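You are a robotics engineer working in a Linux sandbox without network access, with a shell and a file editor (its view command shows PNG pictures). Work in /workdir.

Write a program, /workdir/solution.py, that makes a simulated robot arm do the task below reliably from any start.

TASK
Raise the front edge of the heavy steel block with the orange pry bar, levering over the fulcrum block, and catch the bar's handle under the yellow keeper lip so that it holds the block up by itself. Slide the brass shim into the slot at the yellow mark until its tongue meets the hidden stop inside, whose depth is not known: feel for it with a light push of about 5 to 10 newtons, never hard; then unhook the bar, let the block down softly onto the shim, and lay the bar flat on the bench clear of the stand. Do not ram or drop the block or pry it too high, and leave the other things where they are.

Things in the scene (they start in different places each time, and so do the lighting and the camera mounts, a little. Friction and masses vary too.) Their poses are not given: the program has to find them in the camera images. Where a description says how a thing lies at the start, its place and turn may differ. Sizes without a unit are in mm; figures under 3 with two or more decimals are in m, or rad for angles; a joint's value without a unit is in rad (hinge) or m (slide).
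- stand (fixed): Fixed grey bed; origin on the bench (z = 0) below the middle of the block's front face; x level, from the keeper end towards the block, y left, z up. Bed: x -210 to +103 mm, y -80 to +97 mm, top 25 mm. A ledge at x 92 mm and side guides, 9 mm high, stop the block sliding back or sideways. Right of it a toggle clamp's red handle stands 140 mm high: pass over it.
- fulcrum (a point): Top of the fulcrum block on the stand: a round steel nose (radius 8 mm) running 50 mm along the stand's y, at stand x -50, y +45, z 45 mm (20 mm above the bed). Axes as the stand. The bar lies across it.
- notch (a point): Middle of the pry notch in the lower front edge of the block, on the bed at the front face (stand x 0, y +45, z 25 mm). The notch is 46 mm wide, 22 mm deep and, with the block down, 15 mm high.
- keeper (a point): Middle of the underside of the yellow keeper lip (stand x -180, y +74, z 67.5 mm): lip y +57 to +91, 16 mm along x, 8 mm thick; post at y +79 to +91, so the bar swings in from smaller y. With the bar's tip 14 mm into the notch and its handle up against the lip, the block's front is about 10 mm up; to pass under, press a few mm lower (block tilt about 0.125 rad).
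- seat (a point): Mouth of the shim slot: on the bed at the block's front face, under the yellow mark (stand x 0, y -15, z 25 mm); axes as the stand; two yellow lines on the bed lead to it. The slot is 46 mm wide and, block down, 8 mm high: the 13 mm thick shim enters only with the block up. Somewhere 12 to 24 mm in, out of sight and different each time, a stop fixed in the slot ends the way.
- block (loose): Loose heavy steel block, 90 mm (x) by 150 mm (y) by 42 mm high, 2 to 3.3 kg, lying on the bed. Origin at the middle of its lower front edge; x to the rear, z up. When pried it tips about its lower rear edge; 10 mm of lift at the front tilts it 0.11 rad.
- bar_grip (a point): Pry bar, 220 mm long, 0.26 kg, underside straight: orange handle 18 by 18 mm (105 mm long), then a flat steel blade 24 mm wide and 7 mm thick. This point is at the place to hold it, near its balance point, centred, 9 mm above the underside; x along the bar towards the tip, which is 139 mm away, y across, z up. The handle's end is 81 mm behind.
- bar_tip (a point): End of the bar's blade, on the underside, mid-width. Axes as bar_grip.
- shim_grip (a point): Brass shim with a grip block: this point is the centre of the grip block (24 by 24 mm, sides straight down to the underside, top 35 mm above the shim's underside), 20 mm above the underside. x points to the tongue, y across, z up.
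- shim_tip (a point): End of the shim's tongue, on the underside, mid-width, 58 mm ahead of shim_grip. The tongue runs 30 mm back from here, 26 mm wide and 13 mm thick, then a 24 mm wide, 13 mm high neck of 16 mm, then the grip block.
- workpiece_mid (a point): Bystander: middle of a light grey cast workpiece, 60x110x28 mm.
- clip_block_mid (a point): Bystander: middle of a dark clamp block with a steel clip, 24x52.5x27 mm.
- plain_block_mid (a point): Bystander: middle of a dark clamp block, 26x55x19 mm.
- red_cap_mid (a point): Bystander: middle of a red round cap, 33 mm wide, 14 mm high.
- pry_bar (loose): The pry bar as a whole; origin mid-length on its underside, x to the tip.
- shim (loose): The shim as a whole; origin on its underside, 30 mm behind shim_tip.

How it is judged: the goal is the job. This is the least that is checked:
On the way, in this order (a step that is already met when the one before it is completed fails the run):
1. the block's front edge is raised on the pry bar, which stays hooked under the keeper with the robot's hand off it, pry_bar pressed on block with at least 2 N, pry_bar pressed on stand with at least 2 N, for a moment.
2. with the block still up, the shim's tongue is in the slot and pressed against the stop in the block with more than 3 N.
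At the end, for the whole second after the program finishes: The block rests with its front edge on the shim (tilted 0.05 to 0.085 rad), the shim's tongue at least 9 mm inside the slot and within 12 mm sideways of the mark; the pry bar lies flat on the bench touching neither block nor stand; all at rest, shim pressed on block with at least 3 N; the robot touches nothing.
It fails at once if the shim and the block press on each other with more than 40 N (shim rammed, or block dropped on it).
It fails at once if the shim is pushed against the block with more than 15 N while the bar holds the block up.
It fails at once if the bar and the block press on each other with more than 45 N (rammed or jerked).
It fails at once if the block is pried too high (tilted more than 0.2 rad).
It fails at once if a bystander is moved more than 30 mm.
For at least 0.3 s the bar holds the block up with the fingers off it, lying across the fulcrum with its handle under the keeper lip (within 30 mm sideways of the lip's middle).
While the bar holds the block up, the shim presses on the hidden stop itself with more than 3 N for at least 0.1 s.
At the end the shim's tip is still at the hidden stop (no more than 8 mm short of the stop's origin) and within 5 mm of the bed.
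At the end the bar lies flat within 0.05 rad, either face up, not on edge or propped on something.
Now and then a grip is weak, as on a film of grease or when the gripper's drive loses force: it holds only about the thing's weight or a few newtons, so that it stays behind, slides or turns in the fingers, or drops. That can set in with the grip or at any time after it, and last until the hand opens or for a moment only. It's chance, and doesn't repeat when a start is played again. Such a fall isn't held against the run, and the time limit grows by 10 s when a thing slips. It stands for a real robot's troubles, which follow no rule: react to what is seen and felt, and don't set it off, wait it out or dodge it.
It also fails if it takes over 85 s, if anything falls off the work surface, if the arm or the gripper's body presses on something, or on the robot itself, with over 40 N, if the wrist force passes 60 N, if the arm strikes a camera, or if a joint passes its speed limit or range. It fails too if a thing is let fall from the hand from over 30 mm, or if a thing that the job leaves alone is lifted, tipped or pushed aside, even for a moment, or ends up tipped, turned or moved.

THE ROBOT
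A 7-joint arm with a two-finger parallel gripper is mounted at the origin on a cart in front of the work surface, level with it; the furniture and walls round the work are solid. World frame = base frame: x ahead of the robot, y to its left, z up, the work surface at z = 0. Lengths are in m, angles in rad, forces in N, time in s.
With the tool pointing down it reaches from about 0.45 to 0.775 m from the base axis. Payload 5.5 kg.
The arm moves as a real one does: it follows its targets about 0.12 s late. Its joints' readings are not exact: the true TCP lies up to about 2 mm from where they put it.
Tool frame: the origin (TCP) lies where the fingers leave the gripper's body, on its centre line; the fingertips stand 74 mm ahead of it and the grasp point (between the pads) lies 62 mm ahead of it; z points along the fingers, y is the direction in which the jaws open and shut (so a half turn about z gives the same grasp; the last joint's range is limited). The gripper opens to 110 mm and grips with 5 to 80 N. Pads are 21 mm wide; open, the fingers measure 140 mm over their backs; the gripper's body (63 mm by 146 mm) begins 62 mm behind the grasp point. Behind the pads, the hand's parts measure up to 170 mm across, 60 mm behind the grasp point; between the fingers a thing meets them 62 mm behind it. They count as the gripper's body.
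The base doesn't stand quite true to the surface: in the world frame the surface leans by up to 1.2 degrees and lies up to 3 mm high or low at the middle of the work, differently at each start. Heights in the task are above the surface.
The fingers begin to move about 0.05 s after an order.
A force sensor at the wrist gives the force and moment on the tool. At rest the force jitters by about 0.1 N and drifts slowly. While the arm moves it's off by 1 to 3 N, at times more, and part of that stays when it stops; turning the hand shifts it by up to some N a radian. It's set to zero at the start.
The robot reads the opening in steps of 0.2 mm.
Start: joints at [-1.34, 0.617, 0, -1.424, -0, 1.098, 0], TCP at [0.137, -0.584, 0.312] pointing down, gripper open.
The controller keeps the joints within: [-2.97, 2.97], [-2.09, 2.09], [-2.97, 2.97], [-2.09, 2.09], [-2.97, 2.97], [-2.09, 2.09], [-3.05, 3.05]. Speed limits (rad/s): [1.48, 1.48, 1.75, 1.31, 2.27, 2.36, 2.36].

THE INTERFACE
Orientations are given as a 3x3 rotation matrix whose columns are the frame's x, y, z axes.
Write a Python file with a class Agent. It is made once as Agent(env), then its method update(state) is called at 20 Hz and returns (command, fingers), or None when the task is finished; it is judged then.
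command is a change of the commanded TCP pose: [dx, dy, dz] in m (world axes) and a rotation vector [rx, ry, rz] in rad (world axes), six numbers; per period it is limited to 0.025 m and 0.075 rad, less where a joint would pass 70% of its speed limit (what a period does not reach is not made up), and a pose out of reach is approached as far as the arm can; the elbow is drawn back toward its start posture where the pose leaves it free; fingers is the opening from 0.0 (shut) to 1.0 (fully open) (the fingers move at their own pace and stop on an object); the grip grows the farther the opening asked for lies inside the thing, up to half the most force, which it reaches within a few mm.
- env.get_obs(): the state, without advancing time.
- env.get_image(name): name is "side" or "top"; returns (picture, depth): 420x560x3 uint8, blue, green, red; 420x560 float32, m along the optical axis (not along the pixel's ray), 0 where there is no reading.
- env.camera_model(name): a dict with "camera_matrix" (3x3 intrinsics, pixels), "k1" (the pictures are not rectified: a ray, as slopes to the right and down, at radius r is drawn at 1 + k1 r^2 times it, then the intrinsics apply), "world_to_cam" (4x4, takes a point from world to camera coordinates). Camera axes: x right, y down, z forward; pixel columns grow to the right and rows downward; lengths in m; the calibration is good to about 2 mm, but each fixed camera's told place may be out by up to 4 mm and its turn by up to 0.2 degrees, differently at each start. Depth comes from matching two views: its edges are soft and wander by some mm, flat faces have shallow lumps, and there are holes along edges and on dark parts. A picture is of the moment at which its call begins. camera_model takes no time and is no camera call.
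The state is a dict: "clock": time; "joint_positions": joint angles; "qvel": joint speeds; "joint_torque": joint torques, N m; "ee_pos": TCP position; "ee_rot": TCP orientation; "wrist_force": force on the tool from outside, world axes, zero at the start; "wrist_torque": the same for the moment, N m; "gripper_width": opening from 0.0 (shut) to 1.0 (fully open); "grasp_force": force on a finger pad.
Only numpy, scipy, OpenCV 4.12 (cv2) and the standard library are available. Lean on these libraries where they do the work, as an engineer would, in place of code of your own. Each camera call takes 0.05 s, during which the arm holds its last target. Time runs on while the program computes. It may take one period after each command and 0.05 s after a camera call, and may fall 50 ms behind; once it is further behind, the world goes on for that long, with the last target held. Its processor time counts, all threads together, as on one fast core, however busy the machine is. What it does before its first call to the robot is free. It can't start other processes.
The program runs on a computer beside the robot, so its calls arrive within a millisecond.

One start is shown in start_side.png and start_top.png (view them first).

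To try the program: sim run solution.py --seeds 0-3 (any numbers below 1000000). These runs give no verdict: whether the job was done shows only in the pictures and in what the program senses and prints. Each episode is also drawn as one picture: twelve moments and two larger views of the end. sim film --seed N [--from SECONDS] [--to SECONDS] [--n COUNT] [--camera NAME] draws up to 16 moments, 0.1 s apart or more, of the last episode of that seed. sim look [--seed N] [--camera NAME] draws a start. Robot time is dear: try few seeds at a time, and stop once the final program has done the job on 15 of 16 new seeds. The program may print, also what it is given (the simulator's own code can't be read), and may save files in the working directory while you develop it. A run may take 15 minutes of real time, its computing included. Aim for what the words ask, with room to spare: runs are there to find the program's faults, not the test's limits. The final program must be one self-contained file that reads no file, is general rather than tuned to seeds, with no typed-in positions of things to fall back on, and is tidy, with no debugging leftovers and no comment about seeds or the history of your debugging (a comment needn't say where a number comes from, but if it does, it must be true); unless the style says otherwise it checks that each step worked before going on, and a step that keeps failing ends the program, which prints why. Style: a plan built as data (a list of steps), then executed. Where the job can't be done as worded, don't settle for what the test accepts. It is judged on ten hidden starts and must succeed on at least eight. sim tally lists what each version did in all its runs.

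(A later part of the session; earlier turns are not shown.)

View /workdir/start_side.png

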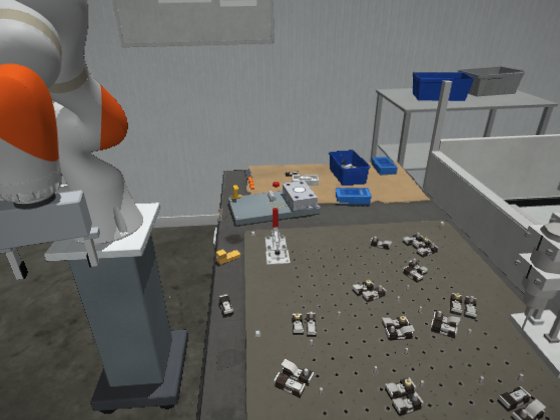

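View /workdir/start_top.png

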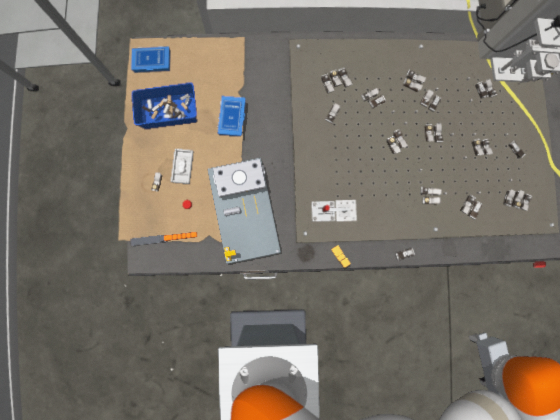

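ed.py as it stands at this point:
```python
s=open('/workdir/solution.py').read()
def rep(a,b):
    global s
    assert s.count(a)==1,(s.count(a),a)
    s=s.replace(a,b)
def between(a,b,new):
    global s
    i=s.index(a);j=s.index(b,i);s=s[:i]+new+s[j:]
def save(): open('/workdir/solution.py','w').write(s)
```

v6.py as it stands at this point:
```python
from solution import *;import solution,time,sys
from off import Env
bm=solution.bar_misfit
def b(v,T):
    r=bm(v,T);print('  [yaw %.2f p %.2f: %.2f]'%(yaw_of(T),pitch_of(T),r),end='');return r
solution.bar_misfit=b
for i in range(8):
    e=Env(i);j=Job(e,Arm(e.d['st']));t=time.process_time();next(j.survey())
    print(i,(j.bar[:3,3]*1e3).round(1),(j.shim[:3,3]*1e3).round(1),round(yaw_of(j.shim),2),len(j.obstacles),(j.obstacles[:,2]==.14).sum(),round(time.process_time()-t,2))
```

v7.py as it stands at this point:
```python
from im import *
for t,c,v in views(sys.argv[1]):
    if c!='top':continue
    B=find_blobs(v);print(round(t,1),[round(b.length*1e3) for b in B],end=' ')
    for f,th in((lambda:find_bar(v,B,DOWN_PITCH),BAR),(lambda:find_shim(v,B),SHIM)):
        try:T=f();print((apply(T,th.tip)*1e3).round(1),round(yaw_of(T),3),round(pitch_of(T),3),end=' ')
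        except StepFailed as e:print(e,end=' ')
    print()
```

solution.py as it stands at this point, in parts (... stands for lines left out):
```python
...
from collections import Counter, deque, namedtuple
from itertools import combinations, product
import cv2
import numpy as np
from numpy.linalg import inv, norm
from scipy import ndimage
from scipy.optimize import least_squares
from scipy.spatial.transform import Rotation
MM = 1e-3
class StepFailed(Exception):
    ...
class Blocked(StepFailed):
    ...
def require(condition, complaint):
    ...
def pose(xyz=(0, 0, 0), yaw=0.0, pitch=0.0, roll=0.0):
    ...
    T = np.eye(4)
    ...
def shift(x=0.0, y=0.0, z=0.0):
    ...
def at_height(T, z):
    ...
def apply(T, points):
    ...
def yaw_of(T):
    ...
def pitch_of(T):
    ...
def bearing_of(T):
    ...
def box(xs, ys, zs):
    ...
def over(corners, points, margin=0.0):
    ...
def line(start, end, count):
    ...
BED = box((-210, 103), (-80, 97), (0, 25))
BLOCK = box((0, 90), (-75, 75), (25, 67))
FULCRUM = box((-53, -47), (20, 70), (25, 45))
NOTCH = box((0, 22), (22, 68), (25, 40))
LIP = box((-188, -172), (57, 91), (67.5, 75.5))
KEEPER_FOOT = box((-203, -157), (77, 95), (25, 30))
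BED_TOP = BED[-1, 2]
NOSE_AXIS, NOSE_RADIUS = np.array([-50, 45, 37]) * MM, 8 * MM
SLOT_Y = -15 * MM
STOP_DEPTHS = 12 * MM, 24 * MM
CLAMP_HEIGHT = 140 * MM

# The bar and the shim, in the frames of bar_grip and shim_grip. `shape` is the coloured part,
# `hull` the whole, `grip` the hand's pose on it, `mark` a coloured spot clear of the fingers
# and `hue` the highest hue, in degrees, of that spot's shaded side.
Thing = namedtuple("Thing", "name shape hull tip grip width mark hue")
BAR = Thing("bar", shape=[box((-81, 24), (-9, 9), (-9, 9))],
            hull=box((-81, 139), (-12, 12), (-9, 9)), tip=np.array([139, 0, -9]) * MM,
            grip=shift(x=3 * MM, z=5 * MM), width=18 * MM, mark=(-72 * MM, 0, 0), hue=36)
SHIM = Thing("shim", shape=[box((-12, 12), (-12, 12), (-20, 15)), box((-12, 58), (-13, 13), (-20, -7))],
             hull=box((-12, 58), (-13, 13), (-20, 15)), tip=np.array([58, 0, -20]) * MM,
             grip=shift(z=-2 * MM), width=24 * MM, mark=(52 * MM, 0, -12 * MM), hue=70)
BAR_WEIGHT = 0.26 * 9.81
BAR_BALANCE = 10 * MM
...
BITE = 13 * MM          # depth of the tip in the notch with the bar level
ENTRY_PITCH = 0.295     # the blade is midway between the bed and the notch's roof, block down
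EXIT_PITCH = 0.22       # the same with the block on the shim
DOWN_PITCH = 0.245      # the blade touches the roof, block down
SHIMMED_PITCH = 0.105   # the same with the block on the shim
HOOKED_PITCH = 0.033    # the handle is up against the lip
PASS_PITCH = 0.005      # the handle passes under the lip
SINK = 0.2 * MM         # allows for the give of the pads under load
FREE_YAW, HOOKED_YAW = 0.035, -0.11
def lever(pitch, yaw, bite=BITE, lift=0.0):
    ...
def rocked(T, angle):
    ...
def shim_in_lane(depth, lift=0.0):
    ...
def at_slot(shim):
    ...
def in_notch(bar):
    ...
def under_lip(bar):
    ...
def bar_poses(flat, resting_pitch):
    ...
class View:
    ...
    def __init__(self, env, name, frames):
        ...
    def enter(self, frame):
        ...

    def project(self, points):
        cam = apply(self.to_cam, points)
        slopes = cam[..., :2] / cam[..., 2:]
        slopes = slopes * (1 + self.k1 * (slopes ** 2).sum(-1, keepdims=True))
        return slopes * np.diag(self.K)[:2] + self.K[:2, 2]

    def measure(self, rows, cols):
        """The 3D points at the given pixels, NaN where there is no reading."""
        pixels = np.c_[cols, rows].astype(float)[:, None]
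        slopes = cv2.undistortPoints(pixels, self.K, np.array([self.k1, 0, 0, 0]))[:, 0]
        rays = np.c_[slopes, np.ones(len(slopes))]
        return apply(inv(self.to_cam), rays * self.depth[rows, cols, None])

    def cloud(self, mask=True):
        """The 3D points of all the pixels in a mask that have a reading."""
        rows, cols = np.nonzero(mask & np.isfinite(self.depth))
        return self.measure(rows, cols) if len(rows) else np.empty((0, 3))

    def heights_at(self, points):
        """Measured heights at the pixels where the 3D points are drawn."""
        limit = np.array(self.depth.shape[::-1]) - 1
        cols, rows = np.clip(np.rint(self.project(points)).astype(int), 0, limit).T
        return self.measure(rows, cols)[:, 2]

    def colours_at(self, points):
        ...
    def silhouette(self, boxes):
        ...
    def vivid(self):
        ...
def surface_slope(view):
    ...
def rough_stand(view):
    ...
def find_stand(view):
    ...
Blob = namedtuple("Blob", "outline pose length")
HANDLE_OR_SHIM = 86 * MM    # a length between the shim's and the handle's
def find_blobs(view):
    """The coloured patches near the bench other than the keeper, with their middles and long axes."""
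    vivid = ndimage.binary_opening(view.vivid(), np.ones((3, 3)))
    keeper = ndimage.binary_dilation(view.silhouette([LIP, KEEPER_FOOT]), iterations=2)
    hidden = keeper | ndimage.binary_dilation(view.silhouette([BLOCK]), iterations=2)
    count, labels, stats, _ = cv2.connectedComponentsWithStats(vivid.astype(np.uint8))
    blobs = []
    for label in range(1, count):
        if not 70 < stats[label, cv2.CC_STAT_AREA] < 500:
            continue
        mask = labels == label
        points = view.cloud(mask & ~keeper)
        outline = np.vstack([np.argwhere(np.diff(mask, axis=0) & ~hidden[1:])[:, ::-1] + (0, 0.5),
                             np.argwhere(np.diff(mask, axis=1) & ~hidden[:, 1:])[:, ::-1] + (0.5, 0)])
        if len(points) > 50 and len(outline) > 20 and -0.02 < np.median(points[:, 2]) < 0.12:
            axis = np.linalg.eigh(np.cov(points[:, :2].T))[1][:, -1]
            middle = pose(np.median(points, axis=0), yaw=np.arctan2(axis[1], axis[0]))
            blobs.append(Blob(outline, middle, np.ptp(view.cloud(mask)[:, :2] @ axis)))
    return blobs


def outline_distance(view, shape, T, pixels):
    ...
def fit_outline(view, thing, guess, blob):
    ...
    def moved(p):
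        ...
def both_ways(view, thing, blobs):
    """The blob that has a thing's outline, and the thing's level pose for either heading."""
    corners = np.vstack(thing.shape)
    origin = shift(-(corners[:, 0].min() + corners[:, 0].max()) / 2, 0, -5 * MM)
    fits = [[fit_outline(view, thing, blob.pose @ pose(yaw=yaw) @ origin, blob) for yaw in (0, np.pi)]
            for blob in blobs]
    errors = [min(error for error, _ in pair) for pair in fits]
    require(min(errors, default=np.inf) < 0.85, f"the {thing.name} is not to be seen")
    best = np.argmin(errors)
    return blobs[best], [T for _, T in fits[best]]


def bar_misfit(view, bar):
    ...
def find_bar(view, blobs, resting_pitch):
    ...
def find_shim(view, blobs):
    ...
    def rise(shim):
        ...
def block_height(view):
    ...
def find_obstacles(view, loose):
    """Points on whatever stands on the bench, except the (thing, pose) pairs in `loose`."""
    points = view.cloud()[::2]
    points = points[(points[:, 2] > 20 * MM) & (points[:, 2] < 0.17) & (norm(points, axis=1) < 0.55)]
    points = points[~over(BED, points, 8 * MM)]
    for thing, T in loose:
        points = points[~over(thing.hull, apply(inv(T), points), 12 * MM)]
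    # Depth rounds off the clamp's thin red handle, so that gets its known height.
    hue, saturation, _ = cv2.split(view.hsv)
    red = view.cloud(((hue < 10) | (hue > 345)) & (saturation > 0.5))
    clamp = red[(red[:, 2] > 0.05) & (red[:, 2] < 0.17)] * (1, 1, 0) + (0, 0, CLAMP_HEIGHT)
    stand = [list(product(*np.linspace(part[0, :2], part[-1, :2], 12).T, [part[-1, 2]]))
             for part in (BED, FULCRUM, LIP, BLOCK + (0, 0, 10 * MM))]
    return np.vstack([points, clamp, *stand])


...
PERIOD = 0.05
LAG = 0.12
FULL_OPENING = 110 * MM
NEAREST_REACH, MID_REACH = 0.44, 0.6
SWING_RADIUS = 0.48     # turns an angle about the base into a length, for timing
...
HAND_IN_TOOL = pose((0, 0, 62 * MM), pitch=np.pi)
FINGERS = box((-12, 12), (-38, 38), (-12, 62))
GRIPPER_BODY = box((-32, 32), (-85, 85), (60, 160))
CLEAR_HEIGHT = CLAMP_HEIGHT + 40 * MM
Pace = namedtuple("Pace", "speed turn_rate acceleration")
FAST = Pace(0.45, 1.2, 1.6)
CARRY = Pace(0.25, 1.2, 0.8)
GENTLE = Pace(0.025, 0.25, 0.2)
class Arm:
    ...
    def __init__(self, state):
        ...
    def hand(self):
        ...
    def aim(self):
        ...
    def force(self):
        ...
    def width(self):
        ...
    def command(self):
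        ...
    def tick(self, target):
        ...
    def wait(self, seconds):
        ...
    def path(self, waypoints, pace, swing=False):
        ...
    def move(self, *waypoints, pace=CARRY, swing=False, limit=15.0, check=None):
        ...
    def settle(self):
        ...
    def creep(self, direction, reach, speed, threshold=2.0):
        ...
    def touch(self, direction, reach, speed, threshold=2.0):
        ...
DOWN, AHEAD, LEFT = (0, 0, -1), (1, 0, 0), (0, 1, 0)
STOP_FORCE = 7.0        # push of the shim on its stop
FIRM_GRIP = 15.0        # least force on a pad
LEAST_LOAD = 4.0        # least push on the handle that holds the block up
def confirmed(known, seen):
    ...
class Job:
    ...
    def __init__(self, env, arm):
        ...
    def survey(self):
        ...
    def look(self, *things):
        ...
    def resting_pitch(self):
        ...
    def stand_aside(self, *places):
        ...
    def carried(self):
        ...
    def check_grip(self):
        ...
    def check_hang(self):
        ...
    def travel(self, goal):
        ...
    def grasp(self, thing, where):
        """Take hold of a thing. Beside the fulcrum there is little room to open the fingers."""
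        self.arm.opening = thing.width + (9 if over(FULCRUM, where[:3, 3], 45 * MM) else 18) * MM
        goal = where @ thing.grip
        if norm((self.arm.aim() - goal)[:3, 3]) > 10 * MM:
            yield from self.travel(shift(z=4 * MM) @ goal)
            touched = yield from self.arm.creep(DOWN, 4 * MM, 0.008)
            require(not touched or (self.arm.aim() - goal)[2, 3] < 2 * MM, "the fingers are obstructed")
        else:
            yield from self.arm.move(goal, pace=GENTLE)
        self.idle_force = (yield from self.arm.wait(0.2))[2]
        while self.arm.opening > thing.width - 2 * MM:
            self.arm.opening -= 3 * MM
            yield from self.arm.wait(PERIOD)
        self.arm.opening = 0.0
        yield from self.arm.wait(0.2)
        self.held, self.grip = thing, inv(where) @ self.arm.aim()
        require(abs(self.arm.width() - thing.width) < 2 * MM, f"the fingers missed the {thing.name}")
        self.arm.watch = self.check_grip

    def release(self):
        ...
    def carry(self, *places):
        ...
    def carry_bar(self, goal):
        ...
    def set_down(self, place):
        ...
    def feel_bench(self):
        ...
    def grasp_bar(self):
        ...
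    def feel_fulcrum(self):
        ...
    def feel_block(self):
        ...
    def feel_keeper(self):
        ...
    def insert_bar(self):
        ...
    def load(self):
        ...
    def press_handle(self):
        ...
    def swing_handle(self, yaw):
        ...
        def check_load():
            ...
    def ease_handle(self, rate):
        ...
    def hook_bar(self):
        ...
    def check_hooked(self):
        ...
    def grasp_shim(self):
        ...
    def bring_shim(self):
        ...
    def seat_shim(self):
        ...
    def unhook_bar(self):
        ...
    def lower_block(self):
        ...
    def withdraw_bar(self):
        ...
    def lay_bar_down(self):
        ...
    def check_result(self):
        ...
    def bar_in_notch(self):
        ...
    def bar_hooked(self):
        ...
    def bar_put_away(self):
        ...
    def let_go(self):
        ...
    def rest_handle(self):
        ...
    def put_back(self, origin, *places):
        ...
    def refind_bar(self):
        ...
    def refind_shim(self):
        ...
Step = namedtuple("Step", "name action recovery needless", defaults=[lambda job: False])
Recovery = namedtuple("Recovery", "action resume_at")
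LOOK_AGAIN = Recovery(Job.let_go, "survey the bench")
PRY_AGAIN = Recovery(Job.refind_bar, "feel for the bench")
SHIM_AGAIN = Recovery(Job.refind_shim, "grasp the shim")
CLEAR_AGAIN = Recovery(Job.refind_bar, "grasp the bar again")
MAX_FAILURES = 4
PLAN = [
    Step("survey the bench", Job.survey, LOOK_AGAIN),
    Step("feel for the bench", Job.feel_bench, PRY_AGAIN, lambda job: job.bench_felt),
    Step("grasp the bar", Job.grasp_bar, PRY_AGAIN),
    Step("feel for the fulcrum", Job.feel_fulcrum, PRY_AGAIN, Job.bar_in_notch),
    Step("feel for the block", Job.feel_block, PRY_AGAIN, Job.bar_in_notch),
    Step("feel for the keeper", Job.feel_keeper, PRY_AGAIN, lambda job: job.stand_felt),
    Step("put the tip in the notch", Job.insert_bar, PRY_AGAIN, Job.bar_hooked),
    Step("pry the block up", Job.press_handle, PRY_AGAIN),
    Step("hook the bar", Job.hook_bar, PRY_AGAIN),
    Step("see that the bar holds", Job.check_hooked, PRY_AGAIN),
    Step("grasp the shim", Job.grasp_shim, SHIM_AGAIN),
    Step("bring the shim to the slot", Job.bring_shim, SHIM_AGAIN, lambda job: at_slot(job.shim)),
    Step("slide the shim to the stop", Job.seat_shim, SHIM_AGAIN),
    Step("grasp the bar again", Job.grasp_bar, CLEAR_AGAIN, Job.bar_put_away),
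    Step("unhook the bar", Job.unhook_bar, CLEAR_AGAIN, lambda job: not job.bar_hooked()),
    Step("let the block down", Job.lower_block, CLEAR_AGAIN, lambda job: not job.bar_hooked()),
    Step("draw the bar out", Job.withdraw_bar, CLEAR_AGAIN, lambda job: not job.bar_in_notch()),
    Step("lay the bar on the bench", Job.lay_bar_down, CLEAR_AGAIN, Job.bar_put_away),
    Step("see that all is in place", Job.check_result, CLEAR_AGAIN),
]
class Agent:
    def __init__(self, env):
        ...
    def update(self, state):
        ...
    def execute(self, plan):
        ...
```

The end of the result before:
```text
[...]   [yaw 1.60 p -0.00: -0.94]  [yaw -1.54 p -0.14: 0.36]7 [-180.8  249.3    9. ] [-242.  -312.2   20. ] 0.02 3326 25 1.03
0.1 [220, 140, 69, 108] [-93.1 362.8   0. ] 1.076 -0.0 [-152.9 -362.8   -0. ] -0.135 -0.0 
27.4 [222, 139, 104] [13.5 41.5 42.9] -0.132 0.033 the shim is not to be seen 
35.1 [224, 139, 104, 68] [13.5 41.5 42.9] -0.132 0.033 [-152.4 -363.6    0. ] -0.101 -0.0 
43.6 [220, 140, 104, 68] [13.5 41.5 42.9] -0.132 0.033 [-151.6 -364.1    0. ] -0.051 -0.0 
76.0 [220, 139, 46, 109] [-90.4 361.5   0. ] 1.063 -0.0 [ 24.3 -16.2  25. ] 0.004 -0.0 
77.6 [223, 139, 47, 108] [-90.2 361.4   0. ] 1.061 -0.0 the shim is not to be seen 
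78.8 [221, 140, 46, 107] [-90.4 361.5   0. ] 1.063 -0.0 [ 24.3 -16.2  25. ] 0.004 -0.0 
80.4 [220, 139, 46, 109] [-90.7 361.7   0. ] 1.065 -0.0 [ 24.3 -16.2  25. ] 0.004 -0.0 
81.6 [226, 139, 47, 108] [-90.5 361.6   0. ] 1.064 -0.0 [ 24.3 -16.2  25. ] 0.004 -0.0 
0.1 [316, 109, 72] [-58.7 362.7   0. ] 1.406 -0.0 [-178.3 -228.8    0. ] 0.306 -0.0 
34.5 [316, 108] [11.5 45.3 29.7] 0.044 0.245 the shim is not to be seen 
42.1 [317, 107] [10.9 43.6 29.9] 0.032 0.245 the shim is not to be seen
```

```bash
cd /workdir; python3 - <<'E'
from ed import *
rep('''    def measure(self, rows, cols):
        """The 3D points at the given pixels, NaN where there is no reading."""''','''    def unproject(self, rows, cols, depths):''')
rep("rays * self.depth[rows, cols, None])","rays * np.reshape(depths, (-1, 1)))")
rep("return self.measure(rows, cols) if","return self.unproject(rows, cols, self.depth[rows, cols]) if")
rep("return self.measure(rows, cols)[:, 2]","return self.unproject(rows, cols, self.depth[rows, cols])[:, 2]")
rep('where the 3D points are drawn."""\n        limit','where the 3D points are drawn (NaN for no reading)."""\n        limit')
between("        points = view.cloud(mask & ~keeper)","    return blobs",'''        depths = view.depth[mask & ~keeper & np.isfinite(view.depth)]
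        outline = np.vstack([np.argwhere(np.diff(mask, axis=0) & ~hidden[1:])[:, ::-1] + (0, 0.5),
                             np.argwhere(np.diff(mask, axis=1) & ~hidden[:, 1:])[:, ::-1] + (0.5, 0)])
        if len(depths) < 50 or len(outline) < 20:
            continue
        points = view.unproject(*np.nonzero(mask & ~keeper), np.median(depths))
        middle = points.mean(0)
        if -0.02 < middle[2] < 0.12 and norm(middle) < WORK_RADIUS:
            axis = np.linalg.eigh(np.cov(points[:, :2].T))[1][:, -1]
            length = np.ptp(view.unproject(*np.nonzero(mask), np.median(depths))[:, :2] @ axis)
            blobs.append(Blob(outline, pose(middle, yaw=np.arctan2(axis[1], axis[0])), length))
''')
rep("(norm(points, axis=1) < 0.55)]","(norm(points, axis=1) < WORK_RADIUS)]")
rep("CLAMP_HEIGHT = 140 * MM\n","CLAMP_HEIGHT = 140 * MM\nWORK_RADIUS = 0.65      # nothing farther than this from the stand matters\n")
between("            touched = yield from self.arm.creep(DOWN, 4","        else:\n            yield from self.arm.move(goal",'''            if (yield from self.arm.creep(DOWN, 4 * MM, 0.008)):
                fingertip_clearance = thing.grip[2, 3] + FINGERS[0, 2] - thing.tip[2]
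                yield from self.arm.move(shift(z=fingertip_clearance) @ self.arm.aim())
''')
rep("thing, inv(where) @ self.arm.aim()","thing, thing.grip")
save()
E
python3 v6.py | cut -c60-; python3 v7.py 04849 | head -5; cat solution.py parts/devtail.py > dev.py; time sim run dev.py --seeds 4-7
```

```text
61.6  232.1    9. ] [-196.9 -342.9   20. ] -0.26 6315 15 0.94
41.6  219.     9. ] [-280.9 -201.1   20. ] -0.29 5669 19 0.95
159.1  240.6    9. ] [-210.4 -355.1   20. ] -0.13 6025 19 0.97
1.5 225.6   9. ] [-233.6 -246.3   20. ] 0.31 6078 14 0.98
72.2  238.8    9. ] [-242.4 -243.3   20. ] -0.08 6450 23 0.93
44.4  205.2    9. ] [-242.7 -225.    20. ] 0.3 5852 21 0.94
117.9  238.8    9. ] [-241.  -194.4   20. ] 0.2 5754 11 0.93
80.8  249.3    9. ] [-242.  -312.2   20. ] 0.02 5523 25 0.96
0.1 [68, 109] [-93.1 362.8   0. ] 1.076 -0.0 [-152.9 -362.8    0. ] -0.135 -0.0 
27.4 [104] [13.5 41.5 42.9] -0.132 0.033 the shim is not to be seen 
35.1 [104, 69] [13.5 41.5 42.9] -0.132 0.033 [-152.4 -363.6    0. ] -0.101 -0.0 
43.6 [104, 70] [13.5 41.5 42.9] -0.132 0.033 [-151.6 -364.1    0. ] -0.051 -0.0 
76.0 [45, 109] [-90.4 361.5   0. ] 1.063 -0.0 [ 24.3 -16.2  25. ] 0.004 -0.0 
seed 4: ran (65.88 s, 0.33 s of it while the program computed)
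  peaks (forces smoothed over 0.04 s; joint_speed as a share of its limit): {'wrist_N': 17.4, 'joint_speed': 0.6}
  printed:
    log 13242_88112
       stand moved [-0.  0.  3.] 
       stand moved [0.  0.  0.2] grip x 3.0
       stand moved [ 4.5 -1.9  0. ] grip x 5.9
       look: tilt 0.132 bar (-124.9 60.3 56.1 y-0.110 p0.030) tip [13.  45.  42.9] shimtip [-184.7 -247.7    0. ]
    Could not bring the shim to the slot: the grip on the shim has gone weak. Trying again.
       at 31.4333
       look: tilt 0.117 bar (-124.9 60.3 56.1 y-0.110 p0.030) tip [13.  45.  42.9] shimtip [-39.7 -17.7  25. ]
       look: tilt 0.066 bar (-172.1 238.7 8.7 y1.797 p0.000) tip [-2.033e+02  3.742e+02 -3.000e-01] shimtip [ 20.9 -16.   25. ]
    Done: the block rests on the shim and the bar lies on the bench.
       survey 0.0, feel_bench 0.6, grasp_bar 7.1, feel_fulcrum 8.1, feel_block 13.2, feel_keeper 16.4, insert_bar 18.3, press_handle 20.4, hook_bar 22.5, check_hooked 25.1, grasp_shim 27.0, bring_shim 29.6, refind_shim 31.4, grasp_shim 35.5, bring_shim 38.7, seat_shim 41.5, grasp_bar 48.3, unhook_bar 51.1, lower_block 53.1, withdraw_bar 54.9, lay_bar_down 56.2, check_result 62.5,  64.4
seed 5: ran (36.45 s, 0.45 s of it while the program computed)
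  peaks (forces smoothed over 0.04 s; joint_speed as a share of its limit): {'wrist_N': 53.57, 'joint_speed': 0.7}
  printed:
    log 14007_88112
       stand moved [ 0.  0. -3.] 
       stand moved [ 0.   0.  -0.6] grip x 3.0
       stand moved [-5.8 -1.   0. ] grip x 5.8
       look: tilt 0.105 bar (-124.2 58.6 50.5 y-0.146 p-0.201) tip [12.3 38.5 69.5] shimtip [-187.2 -208.     0. ]
    Could not see that the bar holds: the bar does not hold the block up. Trying again.
       at 26.3
       look: tilt 0.128 bar (-124.2 58.6 50.5 y-0.146 p-0.201) tip [12.3 38.5 69.5] shimtip [-187.2 -208.     0. ]
    Could not feel for the fulcrum: met an unexpected force of 22 N. Trying again.
       at 31.7
    Could not feel for the fulcrum: met an unexpected force of 73 N. Trying again.
    Could not feel for the fulcrum: met an unexpected force of 16 N. Trying again.
    Giving up: could not feel for the fulcrum: met an unexpected force of 38 N.
       survey 0.0, feel_bench 0.7, grasp_bar 7.7, feel_fulcrum 8.7, feel_block 13.3, feel_keeper 15.3, insert_bar 17.4, press_handle 19.4, hook_bar 21.6, check_hooked 24.4, refind_bar 26.3, grasp_bar 27.6, feel_fulcrum 31.6, refind_bar 31.7,  35.1
seed 6: ran (56.46 s, 0.36 s of it while the program computed)
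  peaks (forces smoothed over 0.04 s; joint_speed as a share of its limit): {'wrist_N': 17.88, 'joint_speed': 0.6}
  printed:
    log 44221_88112
       stand moved [0.  0.  0.5] 
       stand moved [ 0. -0. -1.] grip x 3.0
       stand moved [-2.4  1.3  0. ] grip x 2.1
       look: tilt 0.116 bar (-124.8 60.3 56.7 y-0.110 p0.038) tip [12.9 45.  42.4] shimtip [-184.1 -182.4    0. ]
       look: tilt 0.058 bar (-117.9 238.7 9.7 y1.444 p0.000) tip [-100.3  376.6    0.7] shimtip [ 17.1 -16.   25. ]
    Done: the block rests on the shim and the bar lies on the bench.
       survey 0.0, feel_bench 0.7, grasp_bar 7.3, feel_fulcrum 8.3, feel_block 13.3, feel_keeper 15.3, insert_bar 17.6, press_handle 19.6, hook_bar 21.7, check_hooked 24.6, grasp_shim 26.4, bring_shim 29.0, seat_shim 33.3, grasp_bar 39.2, unhook_bar 42.0, lower_block 44.0, withdraw_bar 46.1, lay_bar_down 47.3, check_result 53.1,  55.0
seed 7: ran (36.21 s, 0.36 s of it while the program computed)
  peaks (forces smoothed over 0.04 s; joint_speed as a share of its limit): {'wrist_N': 35.26, 'joint_speed': 0.69}
  printed:
    log 36399_88112
       stand moved [ 0.  -0.   2.3] 
       stand moved [ 0.  -0.  -0.4] grip x 3.0
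       stand moved [-1.2 -0.6  0. ] grip x 3.5
       look: tilt 0.127 bar (-125.5 61.1 50.5 y-0.134 p-0.201) tip [11.3 42.7 69.5] shimtip [-184.1 -311.4    0. ]
    Could not see that the bar holds: the bar does not hold the block up. Trying again.
       at 26.6083
       look: tilt 0.124 bar (-125.5 61.1 50.5 y-0.134 p-0.201) tip [11.3 42.7 69.5] shimtip [-184.1 -311.4    0. ]
    Could not feel for the fulcrum: met an unexpected force of 23 N. Trying again.
       at 31.4583
    Could not feel for the fulcrum: met an unexpected force of 63 N. Trying again.
    Could not feel for the fulcrum: met an unexpected force of 16 N. Trying again.
    Giving up: could not feel for the fulcrum: met an unexpected force of 25 N.
       survey 0.0, feel_bench 0.7, grasp_bar 7.1, feel_fulcrum 8.1, feel_block 13.2, feel_keeper 15.5, insert_bar 17.6, press_handle 19.6, hook_bar 21.7, check_hooked 24.4, refind_bar 26.6, grasp_bar 27.7, feel_fulcrum 31.3, refind_bar 31.5,  34.9
seed 4 drawn, picture: /workdir/pics/film_16_4.png
seed 5 drawn, picture: /workdir/pics/film_16_5.png
seed 6 drawn, picture: /workdir/pics/film_16_6.png
seed 7 drawn, picture: /workdir/pics/film_16_7.png
4 run

real	0m57.696s
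user	0m0.028s
sys	0m0.004s
```

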